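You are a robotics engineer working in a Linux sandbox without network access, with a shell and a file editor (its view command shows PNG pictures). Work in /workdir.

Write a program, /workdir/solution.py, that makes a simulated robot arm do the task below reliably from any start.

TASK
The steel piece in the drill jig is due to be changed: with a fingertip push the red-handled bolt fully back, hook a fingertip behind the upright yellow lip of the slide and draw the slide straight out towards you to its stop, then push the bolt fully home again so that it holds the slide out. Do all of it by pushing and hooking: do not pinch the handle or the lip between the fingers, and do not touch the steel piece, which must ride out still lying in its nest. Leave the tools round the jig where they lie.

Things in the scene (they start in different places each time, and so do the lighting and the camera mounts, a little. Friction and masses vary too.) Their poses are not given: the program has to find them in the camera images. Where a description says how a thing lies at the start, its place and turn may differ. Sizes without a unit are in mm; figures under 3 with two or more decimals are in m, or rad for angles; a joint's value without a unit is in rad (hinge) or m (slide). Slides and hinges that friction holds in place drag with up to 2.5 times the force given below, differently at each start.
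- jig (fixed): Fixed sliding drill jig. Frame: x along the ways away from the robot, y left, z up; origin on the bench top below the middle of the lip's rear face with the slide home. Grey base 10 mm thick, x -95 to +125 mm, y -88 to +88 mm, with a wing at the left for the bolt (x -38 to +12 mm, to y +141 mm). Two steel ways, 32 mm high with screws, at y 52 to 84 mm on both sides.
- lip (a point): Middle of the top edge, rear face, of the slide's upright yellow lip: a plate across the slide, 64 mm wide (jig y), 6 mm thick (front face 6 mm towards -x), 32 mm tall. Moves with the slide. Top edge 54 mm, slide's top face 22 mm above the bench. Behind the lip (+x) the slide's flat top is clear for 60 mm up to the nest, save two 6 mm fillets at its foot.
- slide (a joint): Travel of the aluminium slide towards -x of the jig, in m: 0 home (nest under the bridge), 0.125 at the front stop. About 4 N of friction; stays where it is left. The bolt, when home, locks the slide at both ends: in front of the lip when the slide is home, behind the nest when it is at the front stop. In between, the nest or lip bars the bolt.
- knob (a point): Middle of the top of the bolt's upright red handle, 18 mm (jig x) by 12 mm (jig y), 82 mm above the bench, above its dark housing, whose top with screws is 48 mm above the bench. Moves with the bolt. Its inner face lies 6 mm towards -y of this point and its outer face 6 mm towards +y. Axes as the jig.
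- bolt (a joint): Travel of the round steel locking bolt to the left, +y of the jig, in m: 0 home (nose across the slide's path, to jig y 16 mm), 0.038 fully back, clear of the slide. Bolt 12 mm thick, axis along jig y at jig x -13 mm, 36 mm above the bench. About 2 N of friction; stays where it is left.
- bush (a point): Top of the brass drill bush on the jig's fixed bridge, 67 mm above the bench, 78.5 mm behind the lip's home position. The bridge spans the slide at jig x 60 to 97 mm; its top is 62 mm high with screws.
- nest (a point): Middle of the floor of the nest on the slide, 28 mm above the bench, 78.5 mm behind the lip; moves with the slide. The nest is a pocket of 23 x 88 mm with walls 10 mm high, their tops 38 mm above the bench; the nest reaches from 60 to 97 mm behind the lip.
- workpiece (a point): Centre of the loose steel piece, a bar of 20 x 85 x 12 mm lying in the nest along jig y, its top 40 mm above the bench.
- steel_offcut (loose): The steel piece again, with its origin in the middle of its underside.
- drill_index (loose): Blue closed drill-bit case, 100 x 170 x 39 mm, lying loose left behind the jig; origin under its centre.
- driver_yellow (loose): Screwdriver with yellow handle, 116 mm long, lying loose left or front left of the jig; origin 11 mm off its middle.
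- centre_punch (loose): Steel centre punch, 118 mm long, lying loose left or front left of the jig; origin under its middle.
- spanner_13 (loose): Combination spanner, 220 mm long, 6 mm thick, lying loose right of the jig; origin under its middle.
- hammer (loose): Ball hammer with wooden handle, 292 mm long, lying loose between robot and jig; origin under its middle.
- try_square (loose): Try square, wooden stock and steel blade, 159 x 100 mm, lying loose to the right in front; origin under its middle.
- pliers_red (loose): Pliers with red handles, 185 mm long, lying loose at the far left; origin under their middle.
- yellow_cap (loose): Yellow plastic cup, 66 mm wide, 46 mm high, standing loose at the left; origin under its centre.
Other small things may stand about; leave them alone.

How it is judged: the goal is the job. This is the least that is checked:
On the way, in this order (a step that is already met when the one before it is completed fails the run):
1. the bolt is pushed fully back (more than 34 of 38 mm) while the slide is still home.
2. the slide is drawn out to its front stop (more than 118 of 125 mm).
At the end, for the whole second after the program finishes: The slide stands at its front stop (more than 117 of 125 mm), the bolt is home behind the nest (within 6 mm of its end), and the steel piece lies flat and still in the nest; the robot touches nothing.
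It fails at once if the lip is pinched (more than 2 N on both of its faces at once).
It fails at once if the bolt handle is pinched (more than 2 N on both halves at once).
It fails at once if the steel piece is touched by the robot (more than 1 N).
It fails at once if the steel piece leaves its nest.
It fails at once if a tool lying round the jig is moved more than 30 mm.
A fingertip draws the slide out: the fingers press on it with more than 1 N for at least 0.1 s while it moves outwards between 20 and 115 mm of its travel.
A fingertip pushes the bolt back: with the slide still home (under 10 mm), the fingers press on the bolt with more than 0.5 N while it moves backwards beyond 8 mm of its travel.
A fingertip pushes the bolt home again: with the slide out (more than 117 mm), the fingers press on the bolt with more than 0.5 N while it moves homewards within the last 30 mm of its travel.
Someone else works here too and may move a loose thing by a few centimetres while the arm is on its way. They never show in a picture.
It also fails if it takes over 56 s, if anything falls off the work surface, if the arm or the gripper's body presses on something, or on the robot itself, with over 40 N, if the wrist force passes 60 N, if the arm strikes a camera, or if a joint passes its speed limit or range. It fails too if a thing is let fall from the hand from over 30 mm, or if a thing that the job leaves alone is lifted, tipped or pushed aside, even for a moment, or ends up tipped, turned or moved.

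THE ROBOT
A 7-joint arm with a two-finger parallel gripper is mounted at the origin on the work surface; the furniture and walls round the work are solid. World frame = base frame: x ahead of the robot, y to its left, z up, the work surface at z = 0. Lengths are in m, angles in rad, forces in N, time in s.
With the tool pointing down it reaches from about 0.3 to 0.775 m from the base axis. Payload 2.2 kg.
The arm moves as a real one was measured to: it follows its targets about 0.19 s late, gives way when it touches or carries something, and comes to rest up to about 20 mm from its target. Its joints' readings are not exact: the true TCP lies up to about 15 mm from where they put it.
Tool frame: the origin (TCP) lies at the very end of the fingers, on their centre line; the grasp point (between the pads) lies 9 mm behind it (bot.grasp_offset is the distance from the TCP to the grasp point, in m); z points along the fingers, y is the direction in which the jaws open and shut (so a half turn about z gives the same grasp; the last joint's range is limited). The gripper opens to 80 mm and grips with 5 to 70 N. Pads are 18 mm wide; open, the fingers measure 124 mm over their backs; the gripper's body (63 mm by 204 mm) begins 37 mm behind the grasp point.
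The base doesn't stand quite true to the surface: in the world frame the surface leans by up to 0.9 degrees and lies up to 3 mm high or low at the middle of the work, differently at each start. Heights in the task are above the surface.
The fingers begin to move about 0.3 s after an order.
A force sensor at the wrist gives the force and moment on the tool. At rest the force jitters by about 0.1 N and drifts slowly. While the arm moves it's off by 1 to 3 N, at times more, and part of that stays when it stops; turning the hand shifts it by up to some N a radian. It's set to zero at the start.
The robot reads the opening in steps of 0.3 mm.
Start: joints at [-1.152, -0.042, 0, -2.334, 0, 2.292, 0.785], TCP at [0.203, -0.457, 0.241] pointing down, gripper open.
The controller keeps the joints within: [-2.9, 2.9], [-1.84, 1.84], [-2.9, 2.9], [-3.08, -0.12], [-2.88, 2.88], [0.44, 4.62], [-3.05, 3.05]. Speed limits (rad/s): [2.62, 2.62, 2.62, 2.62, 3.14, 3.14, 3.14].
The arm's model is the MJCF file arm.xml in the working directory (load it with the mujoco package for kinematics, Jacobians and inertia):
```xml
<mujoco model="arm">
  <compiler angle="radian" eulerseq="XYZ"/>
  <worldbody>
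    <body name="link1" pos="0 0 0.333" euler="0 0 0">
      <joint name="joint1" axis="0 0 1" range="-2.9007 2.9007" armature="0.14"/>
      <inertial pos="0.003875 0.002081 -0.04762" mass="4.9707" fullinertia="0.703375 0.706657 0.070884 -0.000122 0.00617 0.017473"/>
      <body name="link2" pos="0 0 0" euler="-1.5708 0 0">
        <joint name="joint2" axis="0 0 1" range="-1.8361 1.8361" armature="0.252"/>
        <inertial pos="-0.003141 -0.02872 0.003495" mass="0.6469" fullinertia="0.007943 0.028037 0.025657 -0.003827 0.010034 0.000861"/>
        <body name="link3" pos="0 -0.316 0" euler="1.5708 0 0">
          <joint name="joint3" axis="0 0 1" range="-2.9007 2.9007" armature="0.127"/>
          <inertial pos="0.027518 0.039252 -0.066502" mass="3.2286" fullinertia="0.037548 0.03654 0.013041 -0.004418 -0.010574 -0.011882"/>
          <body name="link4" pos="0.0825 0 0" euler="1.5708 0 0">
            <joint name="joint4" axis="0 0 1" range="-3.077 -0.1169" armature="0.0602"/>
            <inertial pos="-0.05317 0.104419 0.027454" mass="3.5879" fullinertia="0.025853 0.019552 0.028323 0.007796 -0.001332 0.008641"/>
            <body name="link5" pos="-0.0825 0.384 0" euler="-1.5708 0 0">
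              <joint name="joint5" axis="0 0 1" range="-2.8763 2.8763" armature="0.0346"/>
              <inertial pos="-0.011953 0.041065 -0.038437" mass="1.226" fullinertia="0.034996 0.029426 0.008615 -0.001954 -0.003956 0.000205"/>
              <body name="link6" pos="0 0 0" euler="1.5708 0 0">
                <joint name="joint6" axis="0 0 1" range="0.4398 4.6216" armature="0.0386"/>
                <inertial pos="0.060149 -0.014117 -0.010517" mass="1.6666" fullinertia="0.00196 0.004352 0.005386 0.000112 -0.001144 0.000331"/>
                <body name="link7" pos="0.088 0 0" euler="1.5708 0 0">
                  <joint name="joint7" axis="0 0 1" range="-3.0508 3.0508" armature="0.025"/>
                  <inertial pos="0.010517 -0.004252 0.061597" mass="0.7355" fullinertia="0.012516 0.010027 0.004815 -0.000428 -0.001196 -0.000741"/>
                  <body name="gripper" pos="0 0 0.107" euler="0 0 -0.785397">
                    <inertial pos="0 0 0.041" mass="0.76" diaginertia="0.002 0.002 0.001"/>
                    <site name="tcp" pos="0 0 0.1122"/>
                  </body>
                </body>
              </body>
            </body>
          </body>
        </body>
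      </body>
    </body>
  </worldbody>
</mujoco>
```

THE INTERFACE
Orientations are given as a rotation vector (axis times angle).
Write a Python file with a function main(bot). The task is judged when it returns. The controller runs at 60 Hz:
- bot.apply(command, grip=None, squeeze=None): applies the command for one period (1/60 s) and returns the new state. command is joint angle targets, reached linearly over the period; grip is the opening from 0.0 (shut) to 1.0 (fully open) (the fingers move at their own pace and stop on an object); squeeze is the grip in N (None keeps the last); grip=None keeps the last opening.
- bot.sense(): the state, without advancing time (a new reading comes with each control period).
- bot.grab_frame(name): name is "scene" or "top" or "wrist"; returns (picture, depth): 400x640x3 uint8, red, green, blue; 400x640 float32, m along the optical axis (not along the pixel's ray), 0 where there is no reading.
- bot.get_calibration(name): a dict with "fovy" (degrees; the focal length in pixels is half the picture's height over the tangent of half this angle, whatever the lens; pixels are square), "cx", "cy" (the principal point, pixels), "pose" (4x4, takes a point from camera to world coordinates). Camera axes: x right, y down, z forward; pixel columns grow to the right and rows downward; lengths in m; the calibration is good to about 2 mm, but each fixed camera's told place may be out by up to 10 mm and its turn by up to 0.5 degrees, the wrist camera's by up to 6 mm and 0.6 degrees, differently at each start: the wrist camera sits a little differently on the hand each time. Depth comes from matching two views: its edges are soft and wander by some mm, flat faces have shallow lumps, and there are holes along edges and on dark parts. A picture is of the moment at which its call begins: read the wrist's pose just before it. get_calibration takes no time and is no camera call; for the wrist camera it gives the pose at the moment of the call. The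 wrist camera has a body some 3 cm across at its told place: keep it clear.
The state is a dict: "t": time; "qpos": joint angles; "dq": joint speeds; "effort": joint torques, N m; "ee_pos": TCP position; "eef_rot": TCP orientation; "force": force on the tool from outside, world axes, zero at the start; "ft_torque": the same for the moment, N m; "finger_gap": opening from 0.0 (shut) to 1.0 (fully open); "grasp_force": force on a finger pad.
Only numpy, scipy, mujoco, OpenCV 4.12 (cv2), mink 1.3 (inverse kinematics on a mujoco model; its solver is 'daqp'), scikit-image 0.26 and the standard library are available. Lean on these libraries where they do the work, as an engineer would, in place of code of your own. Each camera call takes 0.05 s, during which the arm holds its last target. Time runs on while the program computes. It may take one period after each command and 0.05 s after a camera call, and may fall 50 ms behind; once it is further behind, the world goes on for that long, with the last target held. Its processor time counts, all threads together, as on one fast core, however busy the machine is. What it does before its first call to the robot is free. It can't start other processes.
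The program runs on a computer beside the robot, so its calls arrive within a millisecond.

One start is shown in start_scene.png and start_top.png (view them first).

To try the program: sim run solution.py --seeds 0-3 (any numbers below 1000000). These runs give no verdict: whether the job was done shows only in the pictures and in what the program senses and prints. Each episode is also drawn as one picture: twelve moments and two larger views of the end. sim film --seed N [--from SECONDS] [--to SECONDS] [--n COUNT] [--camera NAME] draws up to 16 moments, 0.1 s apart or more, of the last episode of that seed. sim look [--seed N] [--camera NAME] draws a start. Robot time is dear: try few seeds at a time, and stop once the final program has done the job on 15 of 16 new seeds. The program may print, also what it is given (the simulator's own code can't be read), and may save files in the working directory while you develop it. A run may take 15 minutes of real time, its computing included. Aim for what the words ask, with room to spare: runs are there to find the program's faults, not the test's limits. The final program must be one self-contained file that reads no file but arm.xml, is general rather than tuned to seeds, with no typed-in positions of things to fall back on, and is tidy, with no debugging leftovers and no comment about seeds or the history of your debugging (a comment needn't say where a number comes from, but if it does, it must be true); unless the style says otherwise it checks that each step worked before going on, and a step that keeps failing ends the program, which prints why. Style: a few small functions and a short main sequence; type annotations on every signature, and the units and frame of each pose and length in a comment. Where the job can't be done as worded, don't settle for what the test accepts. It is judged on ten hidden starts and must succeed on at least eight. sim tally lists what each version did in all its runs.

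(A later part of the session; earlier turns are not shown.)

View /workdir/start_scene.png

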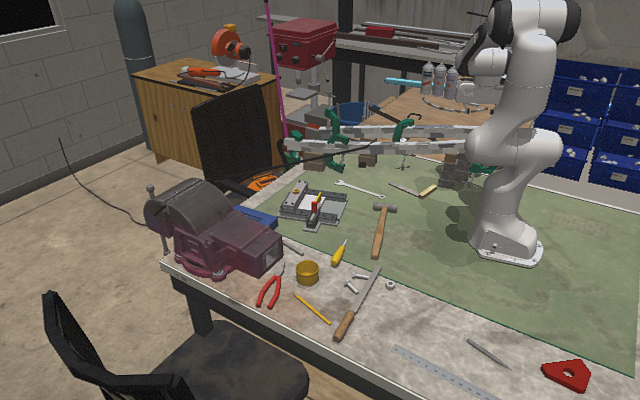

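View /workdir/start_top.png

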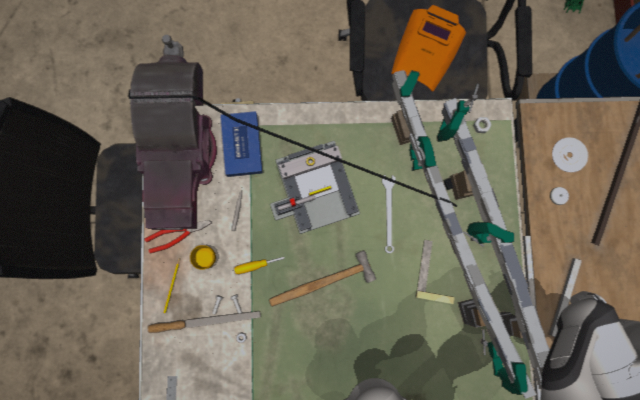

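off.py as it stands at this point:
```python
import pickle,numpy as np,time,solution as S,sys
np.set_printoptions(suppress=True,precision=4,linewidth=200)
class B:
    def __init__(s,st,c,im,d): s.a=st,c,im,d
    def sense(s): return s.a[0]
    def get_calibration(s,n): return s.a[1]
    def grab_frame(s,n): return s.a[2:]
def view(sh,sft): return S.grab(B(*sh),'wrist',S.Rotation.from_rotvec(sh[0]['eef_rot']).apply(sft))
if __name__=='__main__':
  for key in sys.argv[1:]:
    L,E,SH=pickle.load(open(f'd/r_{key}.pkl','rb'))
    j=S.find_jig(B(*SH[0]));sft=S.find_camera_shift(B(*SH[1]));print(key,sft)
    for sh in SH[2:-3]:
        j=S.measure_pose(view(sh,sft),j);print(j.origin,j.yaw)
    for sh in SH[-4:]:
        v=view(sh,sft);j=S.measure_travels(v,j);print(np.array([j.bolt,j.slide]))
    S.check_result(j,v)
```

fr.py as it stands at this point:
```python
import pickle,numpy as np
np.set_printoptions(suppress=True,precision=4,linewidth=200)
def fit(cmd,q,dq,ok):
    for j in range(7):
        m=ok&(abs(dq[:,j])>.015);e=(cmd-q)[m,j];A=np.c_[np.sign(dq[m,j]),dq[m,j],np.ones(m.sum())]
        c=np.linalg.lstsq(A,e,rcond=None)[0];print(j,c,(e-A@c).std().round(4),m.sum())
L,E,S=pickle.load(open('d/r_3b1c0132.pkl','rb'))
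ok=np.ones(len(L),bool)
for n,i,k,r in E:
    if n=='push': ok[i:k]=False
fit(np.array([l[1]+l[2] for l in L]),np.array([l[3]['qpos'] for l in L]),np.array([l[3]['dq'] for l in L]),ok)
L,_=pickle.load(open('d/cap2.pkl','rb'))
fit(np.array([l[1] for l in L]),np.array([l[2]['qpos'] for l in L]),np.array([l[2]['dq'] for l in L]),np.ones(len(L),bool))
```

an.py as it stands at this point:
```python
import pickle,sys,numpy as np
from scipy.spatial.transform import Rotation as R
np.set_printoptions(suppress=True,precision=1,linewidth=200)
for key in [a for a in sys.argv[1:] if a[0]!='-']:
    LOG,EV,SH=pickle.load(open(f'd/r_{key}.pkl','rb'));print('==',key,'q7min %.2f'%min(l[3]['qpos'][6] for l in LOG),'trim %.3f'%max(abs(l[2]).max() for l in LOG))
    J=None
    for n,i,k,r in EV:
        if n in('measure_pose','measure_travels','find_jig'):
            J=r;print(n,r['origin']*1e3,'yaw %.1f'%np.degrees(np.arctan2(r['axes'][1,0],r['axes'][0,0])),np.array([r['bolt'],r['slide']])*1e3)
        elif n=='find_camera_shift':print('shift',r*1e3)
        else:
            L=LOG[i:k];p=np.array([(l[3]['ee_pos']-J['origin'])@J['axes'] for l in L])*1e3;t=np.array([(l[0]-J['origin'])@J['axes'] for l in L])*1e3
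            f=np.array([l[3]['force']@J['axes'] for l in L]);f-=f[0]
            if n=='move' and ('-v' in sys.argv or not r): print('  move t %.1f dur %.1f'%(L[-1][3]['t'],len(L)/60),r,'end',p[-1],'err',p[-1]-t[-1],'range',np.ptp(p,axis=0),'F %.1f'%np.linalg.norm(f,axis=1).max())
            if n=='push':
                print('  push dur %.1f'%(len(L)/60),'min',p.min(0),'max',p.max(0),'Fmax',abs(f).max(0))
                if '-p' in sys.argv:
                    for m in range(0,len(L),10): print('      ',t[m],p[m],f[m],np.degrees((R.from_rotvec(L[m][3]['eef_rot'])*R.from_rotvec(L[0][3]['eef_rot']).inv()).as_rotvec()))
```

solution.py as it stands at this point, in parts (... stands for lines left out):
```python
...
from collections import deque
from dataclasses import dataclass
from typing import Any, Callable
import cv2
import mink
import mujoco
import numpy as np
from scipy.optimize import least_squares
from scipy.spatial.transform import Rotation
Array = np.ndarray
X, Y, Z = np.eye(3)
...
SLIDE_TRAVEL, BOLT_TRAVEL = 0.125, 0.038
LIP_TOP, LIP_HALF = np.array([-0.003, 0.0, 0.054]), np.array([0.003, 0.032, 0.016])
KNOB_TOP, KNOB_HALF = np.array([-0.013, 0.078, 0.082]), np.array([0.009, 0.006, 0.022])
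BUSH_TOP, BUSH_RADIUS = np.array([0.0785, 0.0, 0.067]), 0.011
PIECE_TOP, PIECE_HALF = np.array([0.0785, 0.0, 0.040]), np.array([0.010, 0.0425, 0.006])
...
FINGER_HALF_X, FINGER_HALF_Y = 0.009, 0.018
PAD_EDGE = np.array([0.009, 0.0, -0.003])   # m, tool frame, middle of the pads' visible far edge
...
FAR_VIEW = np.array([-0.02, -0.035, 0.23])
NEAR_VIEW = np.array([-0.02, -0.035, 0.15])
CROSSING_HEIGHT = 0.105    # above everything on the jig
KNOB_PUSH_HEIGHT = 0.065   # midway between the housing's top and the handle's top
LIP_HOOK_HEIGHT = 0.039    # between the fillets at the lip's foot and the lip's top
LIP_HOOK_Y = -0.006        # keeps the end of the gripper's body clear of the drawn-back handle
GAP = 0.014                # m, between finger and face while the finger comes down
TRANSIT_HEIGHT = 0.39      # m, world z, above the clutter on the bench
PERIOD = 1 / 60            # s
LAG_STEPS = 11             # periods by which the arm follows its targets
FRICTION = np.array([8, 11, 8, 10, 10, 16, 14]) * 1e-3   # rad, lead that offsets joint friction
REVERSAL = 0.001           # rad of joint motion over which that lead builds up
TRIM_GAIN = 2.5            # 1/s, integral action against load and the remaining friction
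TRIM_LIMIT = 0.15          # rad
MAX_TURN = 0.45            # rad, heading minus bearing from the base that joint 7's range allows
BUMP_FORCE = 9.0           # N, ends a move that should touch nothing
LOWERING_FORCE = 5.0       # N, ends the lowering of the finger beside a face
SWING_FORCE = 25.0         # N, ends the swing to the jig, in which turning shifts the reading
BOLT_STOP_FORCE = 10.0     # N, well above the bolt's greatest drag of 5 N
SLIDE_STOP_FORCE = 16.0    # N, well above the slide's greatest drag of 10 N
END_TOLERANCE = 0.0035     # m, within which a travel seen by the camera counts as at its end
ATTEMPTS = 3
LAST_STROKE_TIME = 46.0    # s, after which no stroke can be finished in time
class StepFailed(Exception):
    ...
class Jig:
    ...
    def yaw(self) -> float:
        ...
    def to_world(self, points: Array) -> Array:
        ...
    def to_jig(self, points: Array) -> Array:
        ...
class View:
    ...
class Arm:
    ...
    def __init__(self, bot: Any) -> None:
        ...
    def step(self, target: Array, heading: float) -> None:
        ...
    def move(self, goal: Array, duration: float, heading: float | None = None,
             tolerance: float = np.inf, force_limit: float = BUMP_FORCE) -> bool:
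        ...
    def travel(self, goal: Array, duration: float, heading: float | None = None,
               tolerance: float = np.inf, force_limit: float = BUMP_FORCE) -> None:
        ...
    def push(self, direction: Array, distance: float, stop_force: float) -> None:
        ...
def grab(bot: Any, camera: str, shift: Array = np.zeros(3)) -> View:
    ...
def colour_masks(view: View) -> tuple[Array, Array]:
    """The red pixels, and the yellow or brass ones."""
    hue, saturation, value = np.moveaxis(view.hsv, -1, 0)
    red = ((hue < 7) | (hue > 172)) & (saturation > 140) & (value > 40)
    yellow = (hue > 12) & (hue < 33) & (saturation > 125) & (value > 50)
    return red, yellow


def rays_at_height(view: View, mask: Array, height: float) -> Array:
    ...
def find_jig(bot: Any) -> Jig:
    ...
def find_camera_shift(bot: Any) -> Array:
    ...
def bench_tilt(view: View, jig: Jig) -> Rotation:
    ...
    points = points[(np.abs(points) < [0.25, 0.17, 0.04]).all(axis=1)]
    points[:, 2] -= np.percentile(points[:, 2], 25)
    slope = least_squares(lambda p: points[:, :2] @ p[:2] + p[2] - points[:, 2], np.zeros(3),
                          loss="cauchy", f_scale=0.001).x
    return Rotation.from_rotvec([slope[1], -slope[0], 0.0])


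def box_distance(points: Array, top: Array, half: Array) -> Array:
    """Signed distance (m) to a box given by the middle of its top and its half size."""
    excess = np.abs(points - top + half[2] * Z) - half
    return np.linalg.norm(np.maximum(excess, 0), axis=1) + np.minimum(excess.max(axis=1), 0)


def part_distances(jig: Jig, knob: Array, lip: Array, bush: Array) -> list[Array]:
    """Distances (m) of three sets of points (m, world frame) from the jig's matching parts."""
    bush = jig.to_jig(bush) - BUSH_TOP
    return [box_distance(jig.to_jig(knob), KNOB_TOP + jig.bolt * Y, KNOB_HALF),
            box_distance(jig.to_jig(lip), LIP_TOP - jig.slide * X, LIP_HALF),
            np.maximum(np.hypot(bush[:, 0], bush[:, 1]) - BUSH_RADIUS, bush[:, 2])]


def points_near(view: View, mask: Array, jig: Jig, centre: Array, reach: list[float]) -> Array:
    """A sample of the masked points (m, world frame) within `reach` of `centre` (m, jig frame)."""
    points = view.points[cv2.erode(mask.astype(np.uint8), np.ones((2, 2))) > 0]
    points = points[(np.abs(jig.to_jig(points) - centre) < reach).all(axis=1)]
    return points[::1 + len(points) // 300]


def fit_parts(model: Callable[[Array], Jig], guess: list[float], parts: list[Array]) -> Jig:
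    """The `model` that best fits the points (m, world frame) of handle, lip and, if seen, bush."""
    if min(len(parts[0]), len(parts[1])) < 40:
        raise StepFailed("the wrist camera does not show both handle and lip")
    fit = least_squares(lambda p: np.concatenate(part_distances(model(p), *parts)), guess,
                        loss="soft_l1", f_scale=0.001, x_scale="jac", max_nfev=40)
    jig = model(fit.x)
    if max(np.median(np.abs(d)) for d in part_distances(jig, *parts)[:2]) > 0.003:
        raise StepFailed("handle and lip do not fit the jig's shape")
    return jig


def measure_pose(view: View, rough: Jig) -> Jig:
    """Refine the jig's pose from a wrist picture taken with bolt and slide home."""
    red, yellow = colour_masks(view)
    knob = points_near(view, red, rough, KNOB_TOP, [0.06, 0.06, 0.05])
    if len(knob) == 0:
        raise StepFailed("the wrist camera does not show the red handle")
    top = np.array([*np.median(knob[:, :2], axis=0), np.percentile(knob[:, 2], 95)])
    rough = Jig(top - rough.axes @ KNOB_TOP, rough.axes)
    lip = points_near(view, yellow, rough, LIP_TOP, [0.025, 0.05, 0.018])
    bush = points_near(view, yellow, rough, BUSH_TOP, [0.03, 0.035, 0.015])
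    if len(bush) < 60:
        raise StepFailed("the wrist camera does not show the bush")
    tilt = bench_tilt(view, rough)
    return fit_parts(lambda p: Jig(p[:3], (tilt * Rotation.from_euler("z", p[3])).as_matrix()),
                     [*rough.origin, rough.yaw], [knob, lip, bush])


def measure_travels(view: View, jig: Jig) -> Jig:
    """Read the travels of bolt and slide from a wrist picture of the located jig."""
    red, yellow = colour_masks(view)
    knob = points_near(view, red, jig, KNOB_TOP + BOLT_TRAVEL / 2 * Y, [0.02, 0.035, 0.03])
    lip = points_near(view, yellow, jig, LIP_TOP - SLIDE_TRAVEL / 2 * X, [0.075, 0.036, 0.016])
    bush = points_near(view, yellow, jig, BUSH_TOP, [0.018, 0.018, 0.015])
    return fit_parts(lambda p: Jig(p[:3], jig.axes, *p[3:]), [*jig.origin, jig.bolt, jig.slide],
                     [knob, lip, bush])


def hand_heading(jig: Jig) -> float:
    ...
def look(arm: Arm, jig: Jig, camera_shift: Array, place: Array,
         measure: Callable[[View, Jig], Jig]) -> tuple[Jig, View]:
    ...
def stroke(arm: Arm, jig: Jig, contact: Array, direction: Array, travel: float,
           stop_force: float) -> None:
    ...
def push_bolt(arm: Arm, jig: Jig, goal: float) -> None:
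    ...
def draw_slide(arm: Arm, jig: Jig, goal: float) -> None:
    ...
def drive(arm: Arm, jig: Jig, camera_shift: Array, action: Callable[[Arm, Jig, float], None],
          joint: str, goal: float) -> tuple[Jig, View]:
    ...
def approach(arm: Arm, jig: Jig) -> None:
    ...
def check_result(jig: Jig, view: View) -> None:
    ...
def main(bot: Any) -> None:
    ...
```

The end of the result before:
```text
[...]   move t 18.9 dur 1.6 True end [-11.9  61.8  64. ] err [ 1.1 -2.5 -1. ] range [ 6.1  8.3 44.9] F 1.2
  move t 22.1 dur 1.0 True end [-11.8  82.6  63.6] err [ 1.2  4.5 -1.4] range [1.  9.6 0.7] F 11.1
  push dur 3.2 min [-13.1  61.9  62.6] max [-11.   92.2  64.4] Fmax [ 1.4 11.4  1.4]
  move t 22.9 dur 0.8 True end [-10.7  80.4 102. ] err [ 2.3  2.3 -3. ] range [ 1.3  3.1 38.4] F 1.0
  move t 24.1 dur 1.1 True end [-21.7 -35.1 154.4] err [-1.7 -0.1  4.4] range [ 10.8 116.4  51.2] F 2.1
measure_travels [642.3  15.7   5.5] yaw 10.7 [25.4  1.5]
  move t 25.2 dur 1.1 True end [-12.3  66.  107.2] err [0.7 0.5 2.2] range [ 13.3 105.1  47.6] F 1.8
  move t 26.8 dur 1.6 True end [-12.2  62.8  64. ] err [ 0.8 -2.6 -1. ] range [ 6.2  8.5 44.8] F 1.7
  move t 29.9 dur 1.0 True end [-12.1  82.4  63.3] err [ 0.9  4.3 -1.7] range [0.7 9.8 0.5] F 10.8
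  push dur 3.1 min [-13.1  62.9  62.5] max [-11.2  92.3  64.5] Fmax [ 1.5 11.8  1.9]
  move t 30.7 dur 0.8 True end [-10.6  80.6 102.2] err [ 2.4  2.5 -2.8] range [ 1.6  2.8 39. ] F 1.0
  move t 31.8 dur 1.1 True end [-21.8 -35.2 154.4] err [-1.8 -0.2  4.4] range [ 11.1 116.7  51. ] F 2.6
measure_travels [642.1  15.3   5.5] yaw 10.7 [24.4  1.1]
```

```bash
cd /workdir; python an.py -v -p 046f2100 | sed -n 10,40p;  python an.py -v -p 4a225100 | sed -n '10,38p;60,110p'
cat > t.py <<'E'
import pickle,numpy as np,solution as S,cv2
from off import *
import matplotlib
E
cat > t.py <<'E'
import pickle,numpy as np,solution as S,cv2
from off import *
rows=[]
for key,i in (('046f2100',4),('4a225100',-1),('89a3c580',-2),('21ffe300',3)):
    L,E,SH=pickle.load(open(f'd/r_{key}.pkl','rb'));sft=[e[3] for e in E if e[0]=='find_camera_shift'][0]
    J=S.Jig(**[e[3] for e in E if e[0]=='measure_pose'][-1]);v=view(SH[i],sft)
    im=np.full((500,1600,3),255,'uint8')
    for m,col in zip(S.colour_masks(v),((0,0,255),(0,140,160))):
        P=J.to_jig(v.points[cv2.erode(m.astype('uint8'),np.ones((2,2)))>0])*1e3;P=P[np.isfinite(P[:,0])]
        for p in P:
            cv2.circle(im,(int(p[0]*4+560),int(370-p[1]*3)),1,col,-1) if -140<p[0]<100 else 0
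            cv2.circle(im,(int(p[1]*3+1150),int(480-p[2]*3)),1,col,-1) if -140<p[0]<100 and p[1]>-45 else 0
    for x in(-131,-125,-22,-4,-6,0):cv2.line(im,(x*4+560,0),(x*4+560,500),(255,0,0))
    for y in(-32,32,72,84,110,122):cv2.line(im,(0,370-y*3),(960,370-y*3),(255,0,0));cv2.line(im,(y*3+1150,200),(y*3+1150,500),(255,0,0))
    rows.append(im)
cv2.imwrite('m.png',np.vstack(rows))
E
python t.py
```

View /workdir/m.png

```text
  move t 7.8 dur 0.9 True end [-14.2  40.1 107.1] err [-1.2  0.1  2.1] range [ 6.5 78.1 40.9] F 2.1
  move t 10.4 dur 2.7 True end [-10.1  39.8  63.1] err [ 2.9 -0.2 -1.9] range [ 4.1  8.4 45.3] F 1.8
  move t 14.2 dur 0.9 True end [-13.6  84.3  69.2] err [-0.6  2.3  4.2] range [ 2.  11.8  2.3] F 14.2
  push dur 3.8 min [-15.6  39.8  63.2] max [-9.5 96.  72.1] Fmax [ 2.5 11.1  8.8]
       [-13.   40.1  65. ] [-10.   39.8  63.2] [0. 0. 0.] [0. 0. 0.]
       [-13.   42.8  65. ] [-9.6 40.9 64.1] [-0.2 -0.2  0.2] [ 0.1 -0.1  0.1]
       [-13.   46.2  65. ] [-11.2  46.6  63.6] [-0.   0.3 -0.4] [0.3 0.1 0.5]
       [-13.   49.5  65. ] [-14.5  50.2  63.7] [-0.9  0.2 -0.3] [0.2 0.4 0.8]
       [-13.   52.8  65. ] [-13.7  51.9  67.9] [-0.2  0.2 -0.3] [0.3 0.1 0.9]
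       [-13.   56.2  65. ] [-12.2  54.   71.8] [-0.3 -0.  -0.1] [ 0.3 -0.2  0.6]
       [-13.   59.5  65. ] [-12.7  57.4  71.6] [-0.3 -0.3 -0.2] [ 0.3 -0.2  0.3]
       [-13.  63.  65.] [-13.5  59.4  70.9] [ 0.3 -1.1  0.8] [ 0.2 -0.1  0. ]
       [-13.   70.2  65. ] [-13.5  59.8  70.9] [-0.1 -2.9  1.6] [ 0.1 -0.1 -0.1]
       [-13.   78.5  65. ] [-13.6  63.8  70.7] [-2.  -3.8  5.1] [-0.  -0.  -0.2]
       [-13.   84.8  65. ] [-13.8  74.1  70.3] [-2.2 -3.4  4.3] [-0.1  0.1 -0.1]
       [-13.   88.2  65. ] [-14.2  84.9  69.9] [-1.5 -2.8  4.3] [-0.1  0.2 -0. ]
       [-13.   91.5  65. ] [-14.5  90.6  69.7] [-1.  -2.7  4.3] [-0.1  0.2  0. ]
       [-13.   94.8  65. ] [-14.7  92.6  69. ] [ 0.4 -2.9  4.3] [-0.1  0.3 -0. ]
       [-13.   98.2  65. ] [-15.3  94.3  67.8] [ 1.  -2.7  4.5] [-0.1  0.4 -0.1]
       [-13.  101.5  65. ] [-15.5  95.6  67. ] [ 0.  -5.2  7.3] [-0.1  0.5 -0.1]
       [-13.  104.8  65. ] [-15.5  95.7  67. ] [-0.5 -7.2  7.4] [-0.1  0.5 -0.2]
       [-13.  108.2  65. ] [-15.5  95.9  67. ] [-1.1 -9.4  7.9] [-0.2  0.4 -0.2]
       [-13.  104.6  65. ] [-15.3  95.6  67.7] [-0.5 -6.7 -1.3] [-0.3  0.4 -0.3]
       [-13.   94.1  65. ] [-15.4  95.4  67.7] [ 0.6 -3.7 -1.2] [-0.3  0.4 -0. ]
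       [-13.   84.4  65. ] [-15.3  95.   67.8] [-0.1 -0.5 -0.5] [-0.2  0.4  0.2]
       [-13.  82.  65.] [-14.6  93.   68.5] [-0.1  0.6 -0.3] [0.  0.3 0.3]
       [-13.  82.  65.] [-13.6  87.4  69.2] [-0.5  0.1  0.2] [0.1 0.2 0.2]
  move t 15.1 dur 0.8 True end [-12.6  85.   95.4] err [ 0.4  3.  -9.6] range [ 2.3  2.7 26.6] F 1.7
  move t 16.2 dur 1.1 True end [-22.  -34.6 153.8] err [-2.   0.4  3.8] range [ 11.2 119.6  56.7] F 1.6
measure_travels [642.1  15.6   5.3] yaw 10.7 [24.3  1.3]
  move t 17.3 dur 1.1 True end [-12.6  63.9 107.2] err [ 0.4 -0.3  2.2] range [ 13.3 105.5  47.8] F 1.9
  move t 9.0 dur 2.2 True end [-10.7  41.4 104.9] err [ 2.3  1.4 -0.1] range [13.6 81.4 53.7] F 2.5
  move t 10.5 dur 1.5 True end [-13.9  39.   62.4] err [-0.9 -1.  -2.6] range [ 7.8  5.2 43.9] F 1.3
  move t 14.2 dur 1.1 True end [-10.4  80.4  60.9] err [ 2.6  0.8 -4.1] range [13.4 13.2  7.2] F 12.9
  push dur 3.6 min [-15.7  39.1  60.5] max [-2.3 93.6 67.8] Fmax [ 5.4 10.6  5.8]
       [-13.   40.1  65. ] [-13.6  39.1  62.7] [0. 0. 0.] [0. 0. 0.]
       [-13.   42.8  65. ] [-12.   40.3  64.2] [0.1 0.2 0.2] [ 0.  -0.2  0. ]
       [-13.   46.2  65. ] [-14.1  40.4  62.5] [0.1 0.1 0.2] [0.  0.2 0.1]
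       [-13.   49.5  65. ] [-15.   43.1  62. ] [-0.1  0.2 -0. ] [0.2 0.4 0.3]
       [-13.   52.8  65. ] [-14.1  46.9  63.4] [-0.3  0.   0.4] [0.3 0.3 0.5]
       [-13.   56.2  65. ] [-13.1  51.3  64.9] [0.  0.1 0.4] [0.3 0.2 0.8]
       [-13.   59.5  65. ] [-13.2  56.1  65.4] [ 0.7 -3.9 -0.4] [0.3 0.2 1.1]
       [-13.  63.  65.] [-13.2  56.1  65.3] [-0.5 -3.4  1.6] [0.2 0.5 1.1]
       [-13.   70.2  65. ] [-13.3  56.6  65.4] [-0.8 -5.2  1.6] [0.2 0.7 0.8]
       [-13.   78.5  65. ] [-13.8  62.7  65.4] [-0.6 -4.7  1.1] [0.1 0.7 0.5]
       [-13.   84.8  65. ] [-14.5  74.4  65.4] [-0.7 -5.2  2. ] [0.  0.4 0.3]
       [-13.   88.2  65. ] [-15.1  85.3  65.4] [-0.9 -4.6  2.1] [0.  0.2 0.3]
       [-13.   91.5  65. ] [-15.3  91.1  65.4] [-2.1 -4.6  2.4] [0.  0.3 0.4]
       [-13.   94.8  65. ] [-15.5  93.5  65.4] [-2.7 -7.   3.5] [-0.   0.4  0.4]
       [-13.   98.2  65. ] [-15.5  93.5  65.4] [-3.8 -7.1  3.5] [-0.1  0.6  0.4]
       [-13.  101.5  65. ] [-15.5  93.6  65.4] [-4.8 -9.1  4.3] [-0.1  0.8  0.3]
       [-13.   99.5  65. ] [-15.6  93.1  65.3] [-2.8 -3.7  4.4] [-0.2  1.1  0.2]
       [-13.   90.9  65. ] [-10.1  92.7  66.9] [0.4 1.1 0.2] [0.  0.1 0.4]
       [-13.   82.2  65. ] [-4.6 88.8 67.8] [0.3 0.5 0.5] [ 0.1 -0.5  0.4]
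       [-13.   79.6  65. ] [-2.3 84.2 66.7] [0.2 0.8 0.5] [ 0.1 -0.5  0.3]
       [-13.   79.6  65. ] [-4.5 81.4 63.3] [0.5 0.  0.3] [ 0.1 -0.2  0.3]
       [-13.   79.6  65. ] [-8.1 80.8 60.7] [ 0.4  0.2 -0.1] [0.1 0.  0.4]
  move t 14.9 dur 0.8 True end [-13.3  78.9 102.4] err [-0.3 -0.6 -2.6] range [ 4.6  3.  41.3] F 1.2
  move t 16.1 dur 1.1 True end [-21.9 -35.7 150.2] err [-1.9 -0.7  0.2] range [  9.6 114.7  46.5] F 1.7
measure_travels [630.1  23.   10.6] yaw -27.5 [24.9  2.7]
       [-13.   75.9  65. ] [-4.  80.4 62.1] [ 0.3 -0.   0.2] [ 0.2 -0.4  0.2]
       [-13.   75.9  65. ] [-8.5 78.3 60.9] [-0.1 -0.5 -0.2] [ 0.2 -0.   0.3]
  move t 23.7 dur 0.8 True end [-14.   75.5 102.3] err [-1.  -0.3 -2.7] range [ 5.6  3.7 40.4] F 1.0
  move t 24.8 dur 1.1 True end [-21.8 -35.3 150.1] err [-1.8 -0.3  0.1] range [ 10.4 111.3  46.5] F 1.9
  move t 25.6 dur 0.7 True end [-27.3 -44.4 163. ] err [-2.3  2.6 -7. ] range [ 6.4  4.8 10.2] F 1.9
measure_travels [624.5  18.7  10.7] yaw -27.5 [39.6 -0.5]
  move t 27.7 dur 2.1 True end [ 25.6  -4.2 104.9] err [ 2.1  1.8 -0.1] range [57.4 40.3 80. ] F 1.7
  move t 30.4 dur 2.7 True end [26.7 -4.4 37.1] err [ 3.2  1.6 -1.9] range [10.9  5.8 71.2] F 1.4
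  move t 35.8 dur 1.2 True end [-101.6   -9.1   41.6] err [-3.  -3.1  2.6] range [11.1  1.8  3.6] F 18.1
  push dur 5.4 min [-112.7  -10.9   36.9] max [26.7 -4.3 43.2] Fmax [17.6  6.   7.9]
       [23.5 -6.  39. ] [26.7 -4.4 37.1] [0. 0. 0.] [0. 0. 0.]
       [20.7 -6.  39. ] [25.9 -4.7 37. ] [ 0.1 -0.2 -0.8] [0.  0.1 0. ]
       [17.4 -6.  39. ] [23.  -5.3 40.3] [ 0.1  0.4 -0.3] [-0.   0.1  0.1]
       [14. -6. 39.] [18.3 -5.7 43. ] [ 0.2 -0.4  0.3] [0.  0.3 0.1]
       [10.7 -6.  39. ] [13.2 -6.3 42.9] [ 5.8  0.8 -1.5] [-0.   0.6  0.1]
       [ 7.4 -6.  39. ] [13.2 -6.3 43.1] [ 5.5  1.3 -1.8] [-0.1  0.6  0.1]
       [ 4. -6. 39.] [13.1 -6.3 43. ] [ 6.6  1.1 -0.1] [-0.1  0.4  0. ]
       [ 0.5 -6.  39. ] [12.9 -6.3 43.1] [8.2 1.  1. ] [-0.1 -0.1 -0. ]
       [-6.6 -6.  39. ] [ 9.4 -6.4 43.1] [8.7 0.5 2.2] [-0.1 -0.3 -0.1]
       [-15.  -6.  39.] [ 1.1 -6.8 43.1] [ 9.2 -0.3  3.2] [-0.1 -0.2 -0.1]
       [-23.3  -6.   39. ] [-10.2  -7.3  43.1] [ 8.7 -0.3  4.3] [-0.1  0.1 -0.1]
       [-31.6  -6.   39. ] [-21.7  -7.8  43.1] [ 8.3 -1.2  4.3] [-0.1  0.3 -0.1]
       [-40.  -6.  39.] [-31.9  -8.3  43.1] [ 8.8 -1.1  6.2] [-0.1  0.4 -0.1]
       [-48.3  -6.   39. ] [-40.8  -8.7  43. ] [ 8.9 -1.   6.4] [-0.1  0.4 -0.1]
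       [-56.6  -6.   39. ] [-49.1  -8.8  42.3] [ 9.  -1.6  7.2] [-0.1  0.4 -0.1]
       [-65.  -6.  39.] [-57.3  -8.8  41.3] [ 8.7 -1.9  7.8] [-0.1  0.4 -0.1]
       [-73.3  -6.   39. ] [-65.6  -8.7  40. ] [ 8.8 -2.2  7.8] [-0.1  0.5 -0.1]
       [-81.6  -6.   39. ] [-73.9  -8.6  39. ] [ 8.8 -2.6  7.3] [-0.1  0.5 -0.1]
       [-90.  -6.  39.] [-82.3  -8.7  38.4] [ 8.5 -2.6  7.4] [-0.1  0.6 -0.1]
       [-98.3  -6.   39. ] [-90.8  -8.9  38.1] [ 9.  -2.9  7. ] [-0.1  0.6 -0.1]
       [-106.3   -6.    39. ] [-99.2  -9.1  38. ] [ 9.  -3.3  6.8] [-0.1  0.6 -0.1]
       [-110.5   -6.    39. ] [-107.3   -9.4   37.9] [ 8.1 -4.   6.7] [-0.1  0.7 -0.1]
       [-113.8   -6.    39. ] [-112.5   -9.5   38. ] [12.5 -5.2  0.6] [-0.1  0.6 -0. ]
       [-117.1   -6.    39. ] [-112.5   -9.5   38.1] [11.9 -4.3  4.1] [-0.1  0.3 -0.1]
       [-120.5   -6.    39. ] [-112.6   -9.4   38.1] [13.6 -5.1  3.7] [-0.1  0.1 -0.1]
       [-123.4   -6.    39. ] [-112.7   -9.3   38.2] [16.6 -5.7  2.8] [-0.  -0.1 -0.1]
       [-118.2   -6.    39. ] [-112.1  -10.    38.6] [ 8.9  4.8 -4.9] [-0.1 -0.2 -0.2]
       [-107.8   -6.    39. ] [-112.    -9.9   38.6] [ 8.1  3.8 -5.4] [-0.1  0.1 -0.2]
       [-99.8  -6.   39. ] [-111.9  -10.    38.4] [ 4.1  2.3 -3.6] [-0.2  0.9 -0.2]
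       [-98.6  -6.   39. ] [-111.6  -10.5   38.9] [ 0.6  0.1 -0. ] [-0.3  1.7 -0.3]
       [-98.6  -6.   39. ] [-109.6  -10.8   40. ] [ 0.1  0.1 -0.3] [-0.3  1.7 -0.4]
       [-98.6  -6.   39. ] [-105.7  -10.1   41.5] [ 0.3 -0.  -0. ] [-0.3  1.4 -0.5]
       [-98.6  -6.   39. ] [-101.9   -9.2   41.7] [ 0.  -0.  -0.1] [-0.3  1.2 -0.4]
  move t 36.6 dur 0.8 True end [-92.6  -2.1  97.6] err [ 6.1  3.9 -7.4] range [ 8.8  6.9 56.6] F 1.7
  move t 37.6 dur 1.0 True end [-25.3 -38.2 148.8] err [-5.3 -3.2 -1.2] range [68.9 36.  48.9] F 2.0
measure_travels [625.3  20.8   9.9] yaw -27.5 [ 37.5 119.2]
  move t 40.1 dur 2.5 True end [-98.3  -7.7 106.8] err [-2.1 -1.7  1.8] range [86.9 36.6 54.7] F 2.3
  move t 41.3 dur 1.2 True end [-96.6  -5.7  37.4] err [-0.4  0.3 -1.6] range [ 6.9  5.  69.6] F 1.5
  move t 44.3 dur 1.2 True end [-101.5   -8.4   36.2] err [-2.9 -2.4 -2.8] range [11.2  6.8  6.4] F 18.6
  push dur 3.0 min [-112.7  -12.3   32.9] max [-96.3  -2.9  39.3] Fmax [18.3  3.3  6.8]
       [-96.2  -6.   39. ] [-96.5  -5.7  36.7] [0. 0. 0.] [0. 0. 0.]
```

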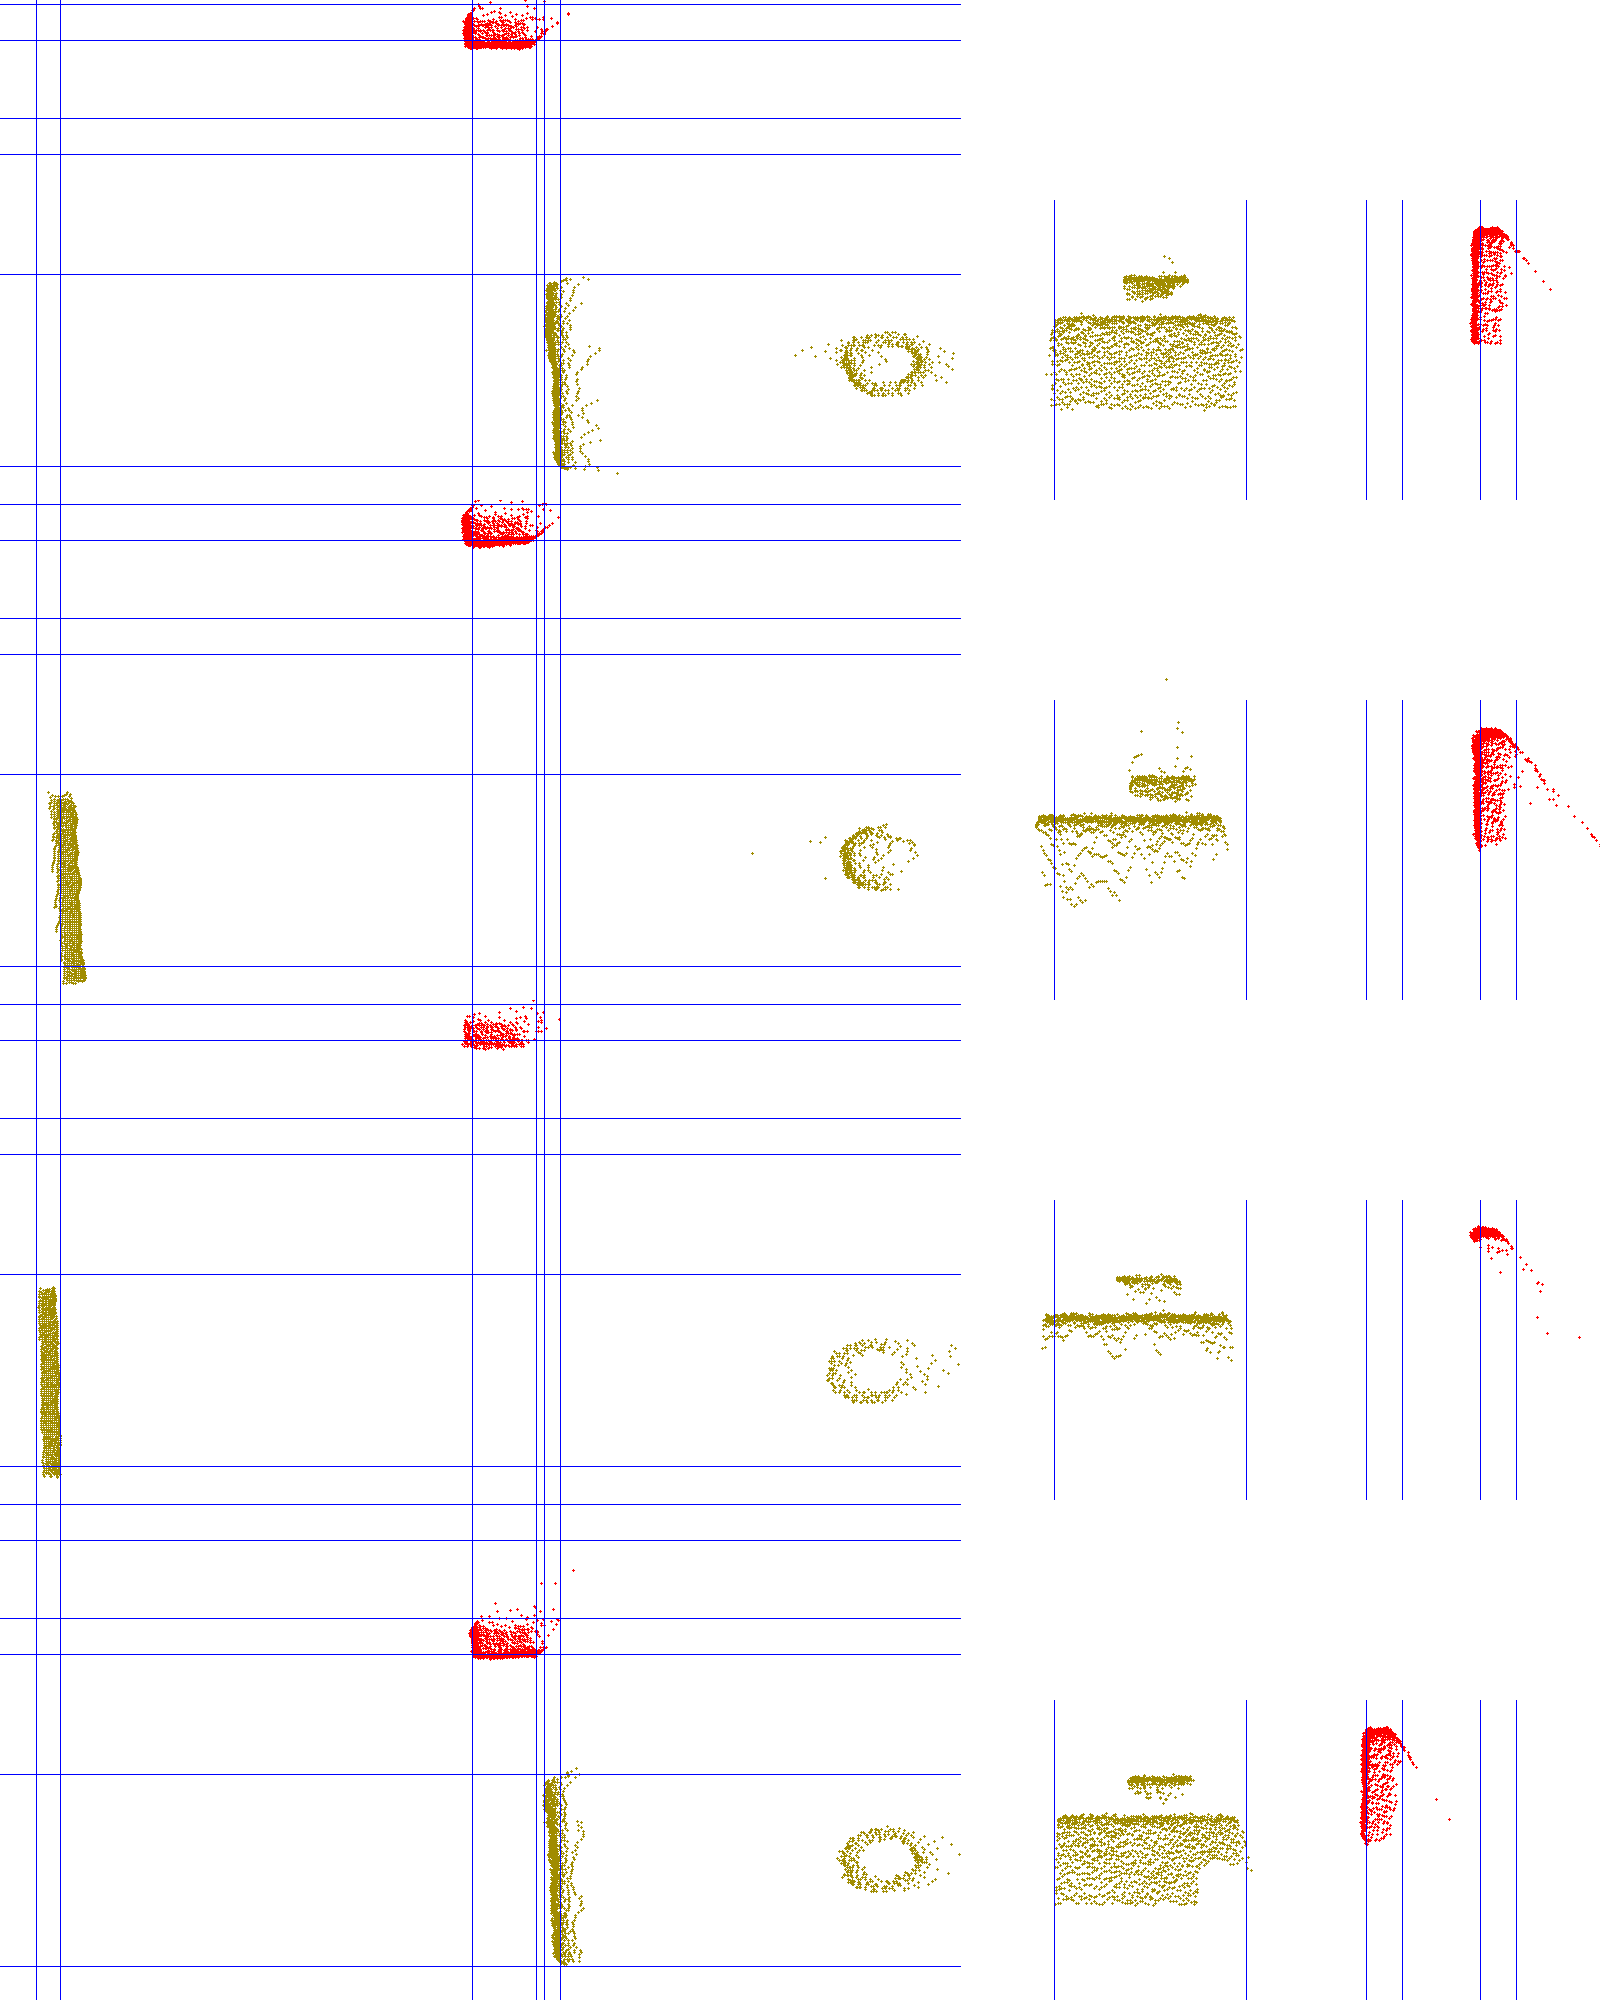

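```bash
cd /workdir; python - <<'E'
s=open('solution.py').read()
def rep(a,b):
    global s
    assert s.count(a)==1,a
    s=s.replace(a,b)
i=s.index("def box_distance");k=s.index("def points_near")
s=s[:i]+'''def box_distance(points: Array, eye: Array, top: Array, half: Array) -> Array:
    """Distance from those faces of a box that show from `eye`. The box is given by the middle
    of its top and its half size; all in m, jig frame."""
    centre = top - half[2] * Z
    distances = []
    for axis in np.flatnonzero(np.abs(eye - centre) > half):
        normal = np.eye(3)[axis]
        face = centre + np.sign(eye - centre) * half * normal
        excess = np.abs(points - face) - half * (1 - normal)
        distances.append(np.linalg.norm(np.maximum(excess, 0), axis=1))
    return np.min(distances, axis=0)


def part_distances(view: View, jig: Jig, knob: Array, lip: Array, bush: Array) -> list[Array]:
    """Distances (m) of three sets of points (m, world frame) from the jig's matching parts."""
    eye, bush = jig.to_jig(view.eye), jig.to_jig(bush) - BUSH_TOP
    return [box_distance(jig.to_jig(knob), eye, KNOB_TOP + jig.bolt * Y, KNOB_HALF),
            box_distance(jig.to_jig(lip), eye, LIP_TOP - jig.slide * X, LIP_HALF),
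            np.maximum(np.hypot(bush[:, 0], bush[:, 1]) - BUSH_RADIUS, bush[:, 2])]


'''+s[k:]
rep('''def fit_parts(model: Callable[[Array], Jig], guess: list[float], parts: list[Array]) -> Jig:
    """The `model` that best fits the points (m, world frame) of handle, lip and, if seen, bush."""
    if min(len(parts[0]), len(parts[1])) < 40:
        raise StepFailed("the wrist camera does not show both handle and lip")
    fit = least_squares(lambda p: np.concatenate(part_distances(model(p), *parts)), guess,
                        loss="soft_l1", f_scale=0.001, x_scale="jac", max_nfev=40)''','''def fit_parts(view: View, model: Callable[[Array], Jig], guess: list[float],
              parts: list[Array]) -> Jig:
    """The `model` that best fits the points (m, world frame) of handle, lip and bush."""
    fit = least_squares(lambda p: np.concatenate(part_distances(view, model(p), *parts)), guess,
                        loss="soft_l1", f_scale=0.001, x_scale=0.01, max_nfev=40)''')
rep("in part_distances(jig, *parts)","in part_distances(view, jig, *parts)")
rep("    if len(knob) == 0:\n        raise StepFailed(\"the wrist camera does not show the red handle\")","    require_seen(handle=knob)")
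rep("    if len(bush) < 60:\n        raise StepFailed(\"the wrist camera does not show the bush\")","    require_seen(lip=lip, bush=bush)")
rep('''fit_parts(lambda p: Jig(p[:3], (tilt * Rotation.from_euler("z", p[3])).as_matrix()),''','''fit_parts(view, lambda p: Jig(p[:3], (tilt * Rotation.from_euler("z", p[3])).as_matrix()),''')
rep('''    return fit_parts(lambda p: Jig(p[:3], jig.axes, *p[3:]), [*jig.origin, jig.bolt, jig.slide],
''','''    require_seen(handle=knob, lip=lip)
    bolt = np.median(jig.to_jig(knob)[:, 1]) - KNOB_TOP[1]
    slide = LIP_TOP[0] - np.median(jig.to_jig(lip)[:, 0])
    return fit_parts(view, lambda p: Jig(p[:3], jig.axes, *p[3:]), [*jig.origin, bolt, slide],
''')
rep("def fit_parts(",'''def require_seen(**parts: Array) -> None:
    """Fail unless each named part has enough points to be measured."""
    for name, points in parts.items():
        if len(points) < 60:
            raise StepFailed(f"the wrist camera does not show the {name}")


def fit_parts(''')
rep("(value > 40)","(value > 22)");rep("(value > 50)","(value > 30)")
open('solution.py','w').write(s)
E
cat > off2.py <<'E'
from off import *
np.set_printoptions(precision=1)
for key in sys.argv[1:]:
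    L,E,SH=pickle.load(open(f'd/r_{key}.pkl','rb'))
    j=S.find_jig(B(*SH[0]));sft=S.find_camera_shift(B(*SH[1]));print(key,sft*1e3,'top yaw',np.degrees(j.yaw).round())
    t0=L[[e for e in E if e[0]=='push'][0][1]][3]['t']
    for sh in SH[2:]:
        v=view(sh,sft);t=time.time()
        try:
            if sh[0]['t']<t0:
                j=S.measure_pose(v,j);k=S.measure_travels(v,j);print('  pose',j.origin*1e3,np.degrees(j.yaw).round(1),np.array([k.bolt,k.slide])*1e3)
            else:
                j=S.measure_travels(v,j);r,y=S.colour_masks(v);print('  trav',j.origin*1e3,np.array([j.bolt,j.slide])*1e3,'lip y %.1f'%(1e3*np.median(j.to_jig(S.points_near(v,y,j,S.LIP_TOP-j.slide*S.X,[.01,.05,.005]))[:,1])),round(time.time()-t,2))
        except S.StepFailed as e: print('  ',e)
    if j.slide>.1: S.check_result(j,v)
E
python off2.py 3b1c0132 046f2100 4a225100 21ffe300 89a3c580
cat > fr.py <<'E'
import pickle,numpy as np
np.set_printoptions(suppress=True,precision=4,linewidth=200)
import solution as S
L,E,_=pickle.load(open('d/r_89a3c580.pkl','rb'))
qr=np.array([l[1] for l in L]);s=np.zeros(7);ff=[]
for d in np.diff(qr,axis=0,prepend=qr[:1]): s=np.clip(s+d/.001,-1,1);ff.append(s*S.FRICTION)
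cmd=qr+np.array([l[2] for l in L])+ff;q=np.array([l[3]['qpos'] for l in L]);dq=np.array([l[3]['dq'] for l in L])
ok=np.ones(len(L),bool);ok[:15]=0
for n,i,k,r in E:
    if n=='push': ok[i:k]=False
for j in (0,1,3,5,6):
  print(j)
  for d in (0,2,4,6,8):
    m=ok&(abs(dq[:,j])>.02);e=(np.roll(cmd,d,0)-q)[m,j];A=np.c_[np.sign(dq[m,j]),dq[m,j],np.gradient(dq[:,j])[m]*60,np.ones(m.sum())]
    c=np.linalg.lstsq(A,e,rcond=None)[0];print('  ',d,c,(e-A@c).std().round(4))
E
python fr.py
```

```text
3b1c0132 [ 0.5 -1.8  5.3] top yaw -24.0
   the wrist camera does not show the bush
  pose [658.8  83.6   9.9] -24.6 [ 4.  -0.3]
  pose [656.9  84.8   9.4] -25.0 [ 1.5 -1.3]
  trav [655.7  83.8   9.6] [37.9 -1.3] lip y -0.6 0.09
  trav [655.8  83.2   9.4] [ 38.4 125.1] lip y -1.9 0.08
  trav [656.3  83.8   9.7] [ -0.7 125.2] lip y -1.5 0.05
046f2100 [4.9 1.1 3.8] top yaw 14.0
  pose [647.4  12.6   6.1] 12.7 [ 1.3 -0.2]
  pose [646.4  13.7   5.5] 13.2 [ 1.6 -1.2]
  trav [646.1  12.9   5.4] [37.6 -0.6] lip y -1.1 0.06
  trav [646.1  13.    5.5] [37.8 -0.6] lip y -1.5 0.06
  trav [645.8  12.9   5.5] [37.7 -1. ] lip y -1.2 0.06
4a225100 [ 0.8 -2.8 -0.5] top yaw -24.0
  pose [631.9  18.7  10.2] -24.9 [ 1.2 -0.5]
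  pose [630.6  19.4  10.2] -24.6 [ 1.  -1.3]
  trav [629.8  19.2  10.3] [37.9 -0.9] lip y 1.2 0.07
  trav [629.9  18.7  10.2] [38.4 -0.8] lip y 1.0 0.1
  trav [630.2  18.8  10.3] [37.8 -0.9] lip y 0.1 0.16
  trav [629.9  18.8  10.2] [ 38.1 124.9] lip y 1.1 0.1
  trav [630.   18.8  10.2] [ 38.2 124.9] lip y 1.7 0.06
21ffe300 [ 0.3 -2.8  4.6] top yaw 34.0
  pose [535.9 182.1   8.5] 33.3 [ 0.  -0.1]
  pose [535.9 182.6   7.9] 33.5 [ 0.3 -0.7]
  trav [535.5 182.1   7.7] [37.2 -0.7] lip y -0.5 0.08
  trav [535.5 181.9   7.7] [37.4 -1. ] lip y -0.3 0.07
  trav [535.6 182.3   7.8] [37.1 -0.7] lip y -0.1 0.07
89a3c580 [ 0.5 -2.2  3.2] top yaw 16.0
  pose [635.  144.5   7.5] 14.9 [ 2.2 -0.6]
  pose [633.9 145.3   7. ] 14.3 [ 1.3 -0.9]
  trav [633.1 144.8   7. ] [36.3 -1.3] lip y -1.8 0.07
  trav [633.6 143.9   7.1] [ 37.6 125.5] lip y -3.4 0.06
  trav [633.6 143.4   7.1] [  0.2 125.5] lip y -1.9 0.1
0
   0 [0.0071 0.1716 0.0098 0.0019] 0.0038
   2 [0.0073 0.1387 0.0056 0.0017] 0.0035
   4 [0.0075 0.1054 0.0023 0.0017] 0.0034
   6 [ 0.0076  0.0721 -0.0004  0.0016] 0.0033
   8 [ 0.0074  0.0391 -0.0023  0.0015] 0.0034
1
   0 [ 0.0126  0.2288  0.0242 -0.0151] 0.0115
   2 [ 0.012   0.2046  0.0183 -0.0155] 0.0103
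   4 [ 0.0114  0.1783  0.0128 -0.0158] 0.0096
   6 [ 0.0108  0.1501  0.0079 -0.016 ] 0.0092
   8 [ 0.0103  0.1206  0.0038 -0.0162] 0.009
3
   0 [ 0.0151  0.2343  0.0167 -0.0021] 0.0131
   2 [ 0.0159  0.2028  0.0112 -0.0023] 0.012
   4 [ 0.0167  0.1697  0.0063 -0.0023] 0.0113
   6 [ 0.0173  0.1358  0.0021 -0.0024] 0.011
   8 [ 0.0176  0.1016 -0.0011 -0.0025] 0.0108
5
   0 [ 0.0197  0.1793  0.0123 -0.0057] 0.0099
   2 [ 0.0201  0.1498  0.009  -0.0057] 0.0086
   4 [ 0.0203  0.1193  0.006  -0.0057] 0.0079
   6 [ 0.0203  0.0879  0.0036 -0.0056] 0.0075
   8 [ 0.0202  0.0563  0.0018 -0.0056] 0.0074
6
   0 [0.0149 0.188  0.0106 0.0013] 0.0052
   2 [0.0151 0.1549 0.0058 0.0015] 0.0047
   4 [0.0152 0.1217 0.002  0.0016] 0.0045
   6 [ 0.0152  0.0884 -0.0009  0.0016] 0.0044
   8 [ 0.0152  0.0551 -0.0029  0.0018] 0.0045
```

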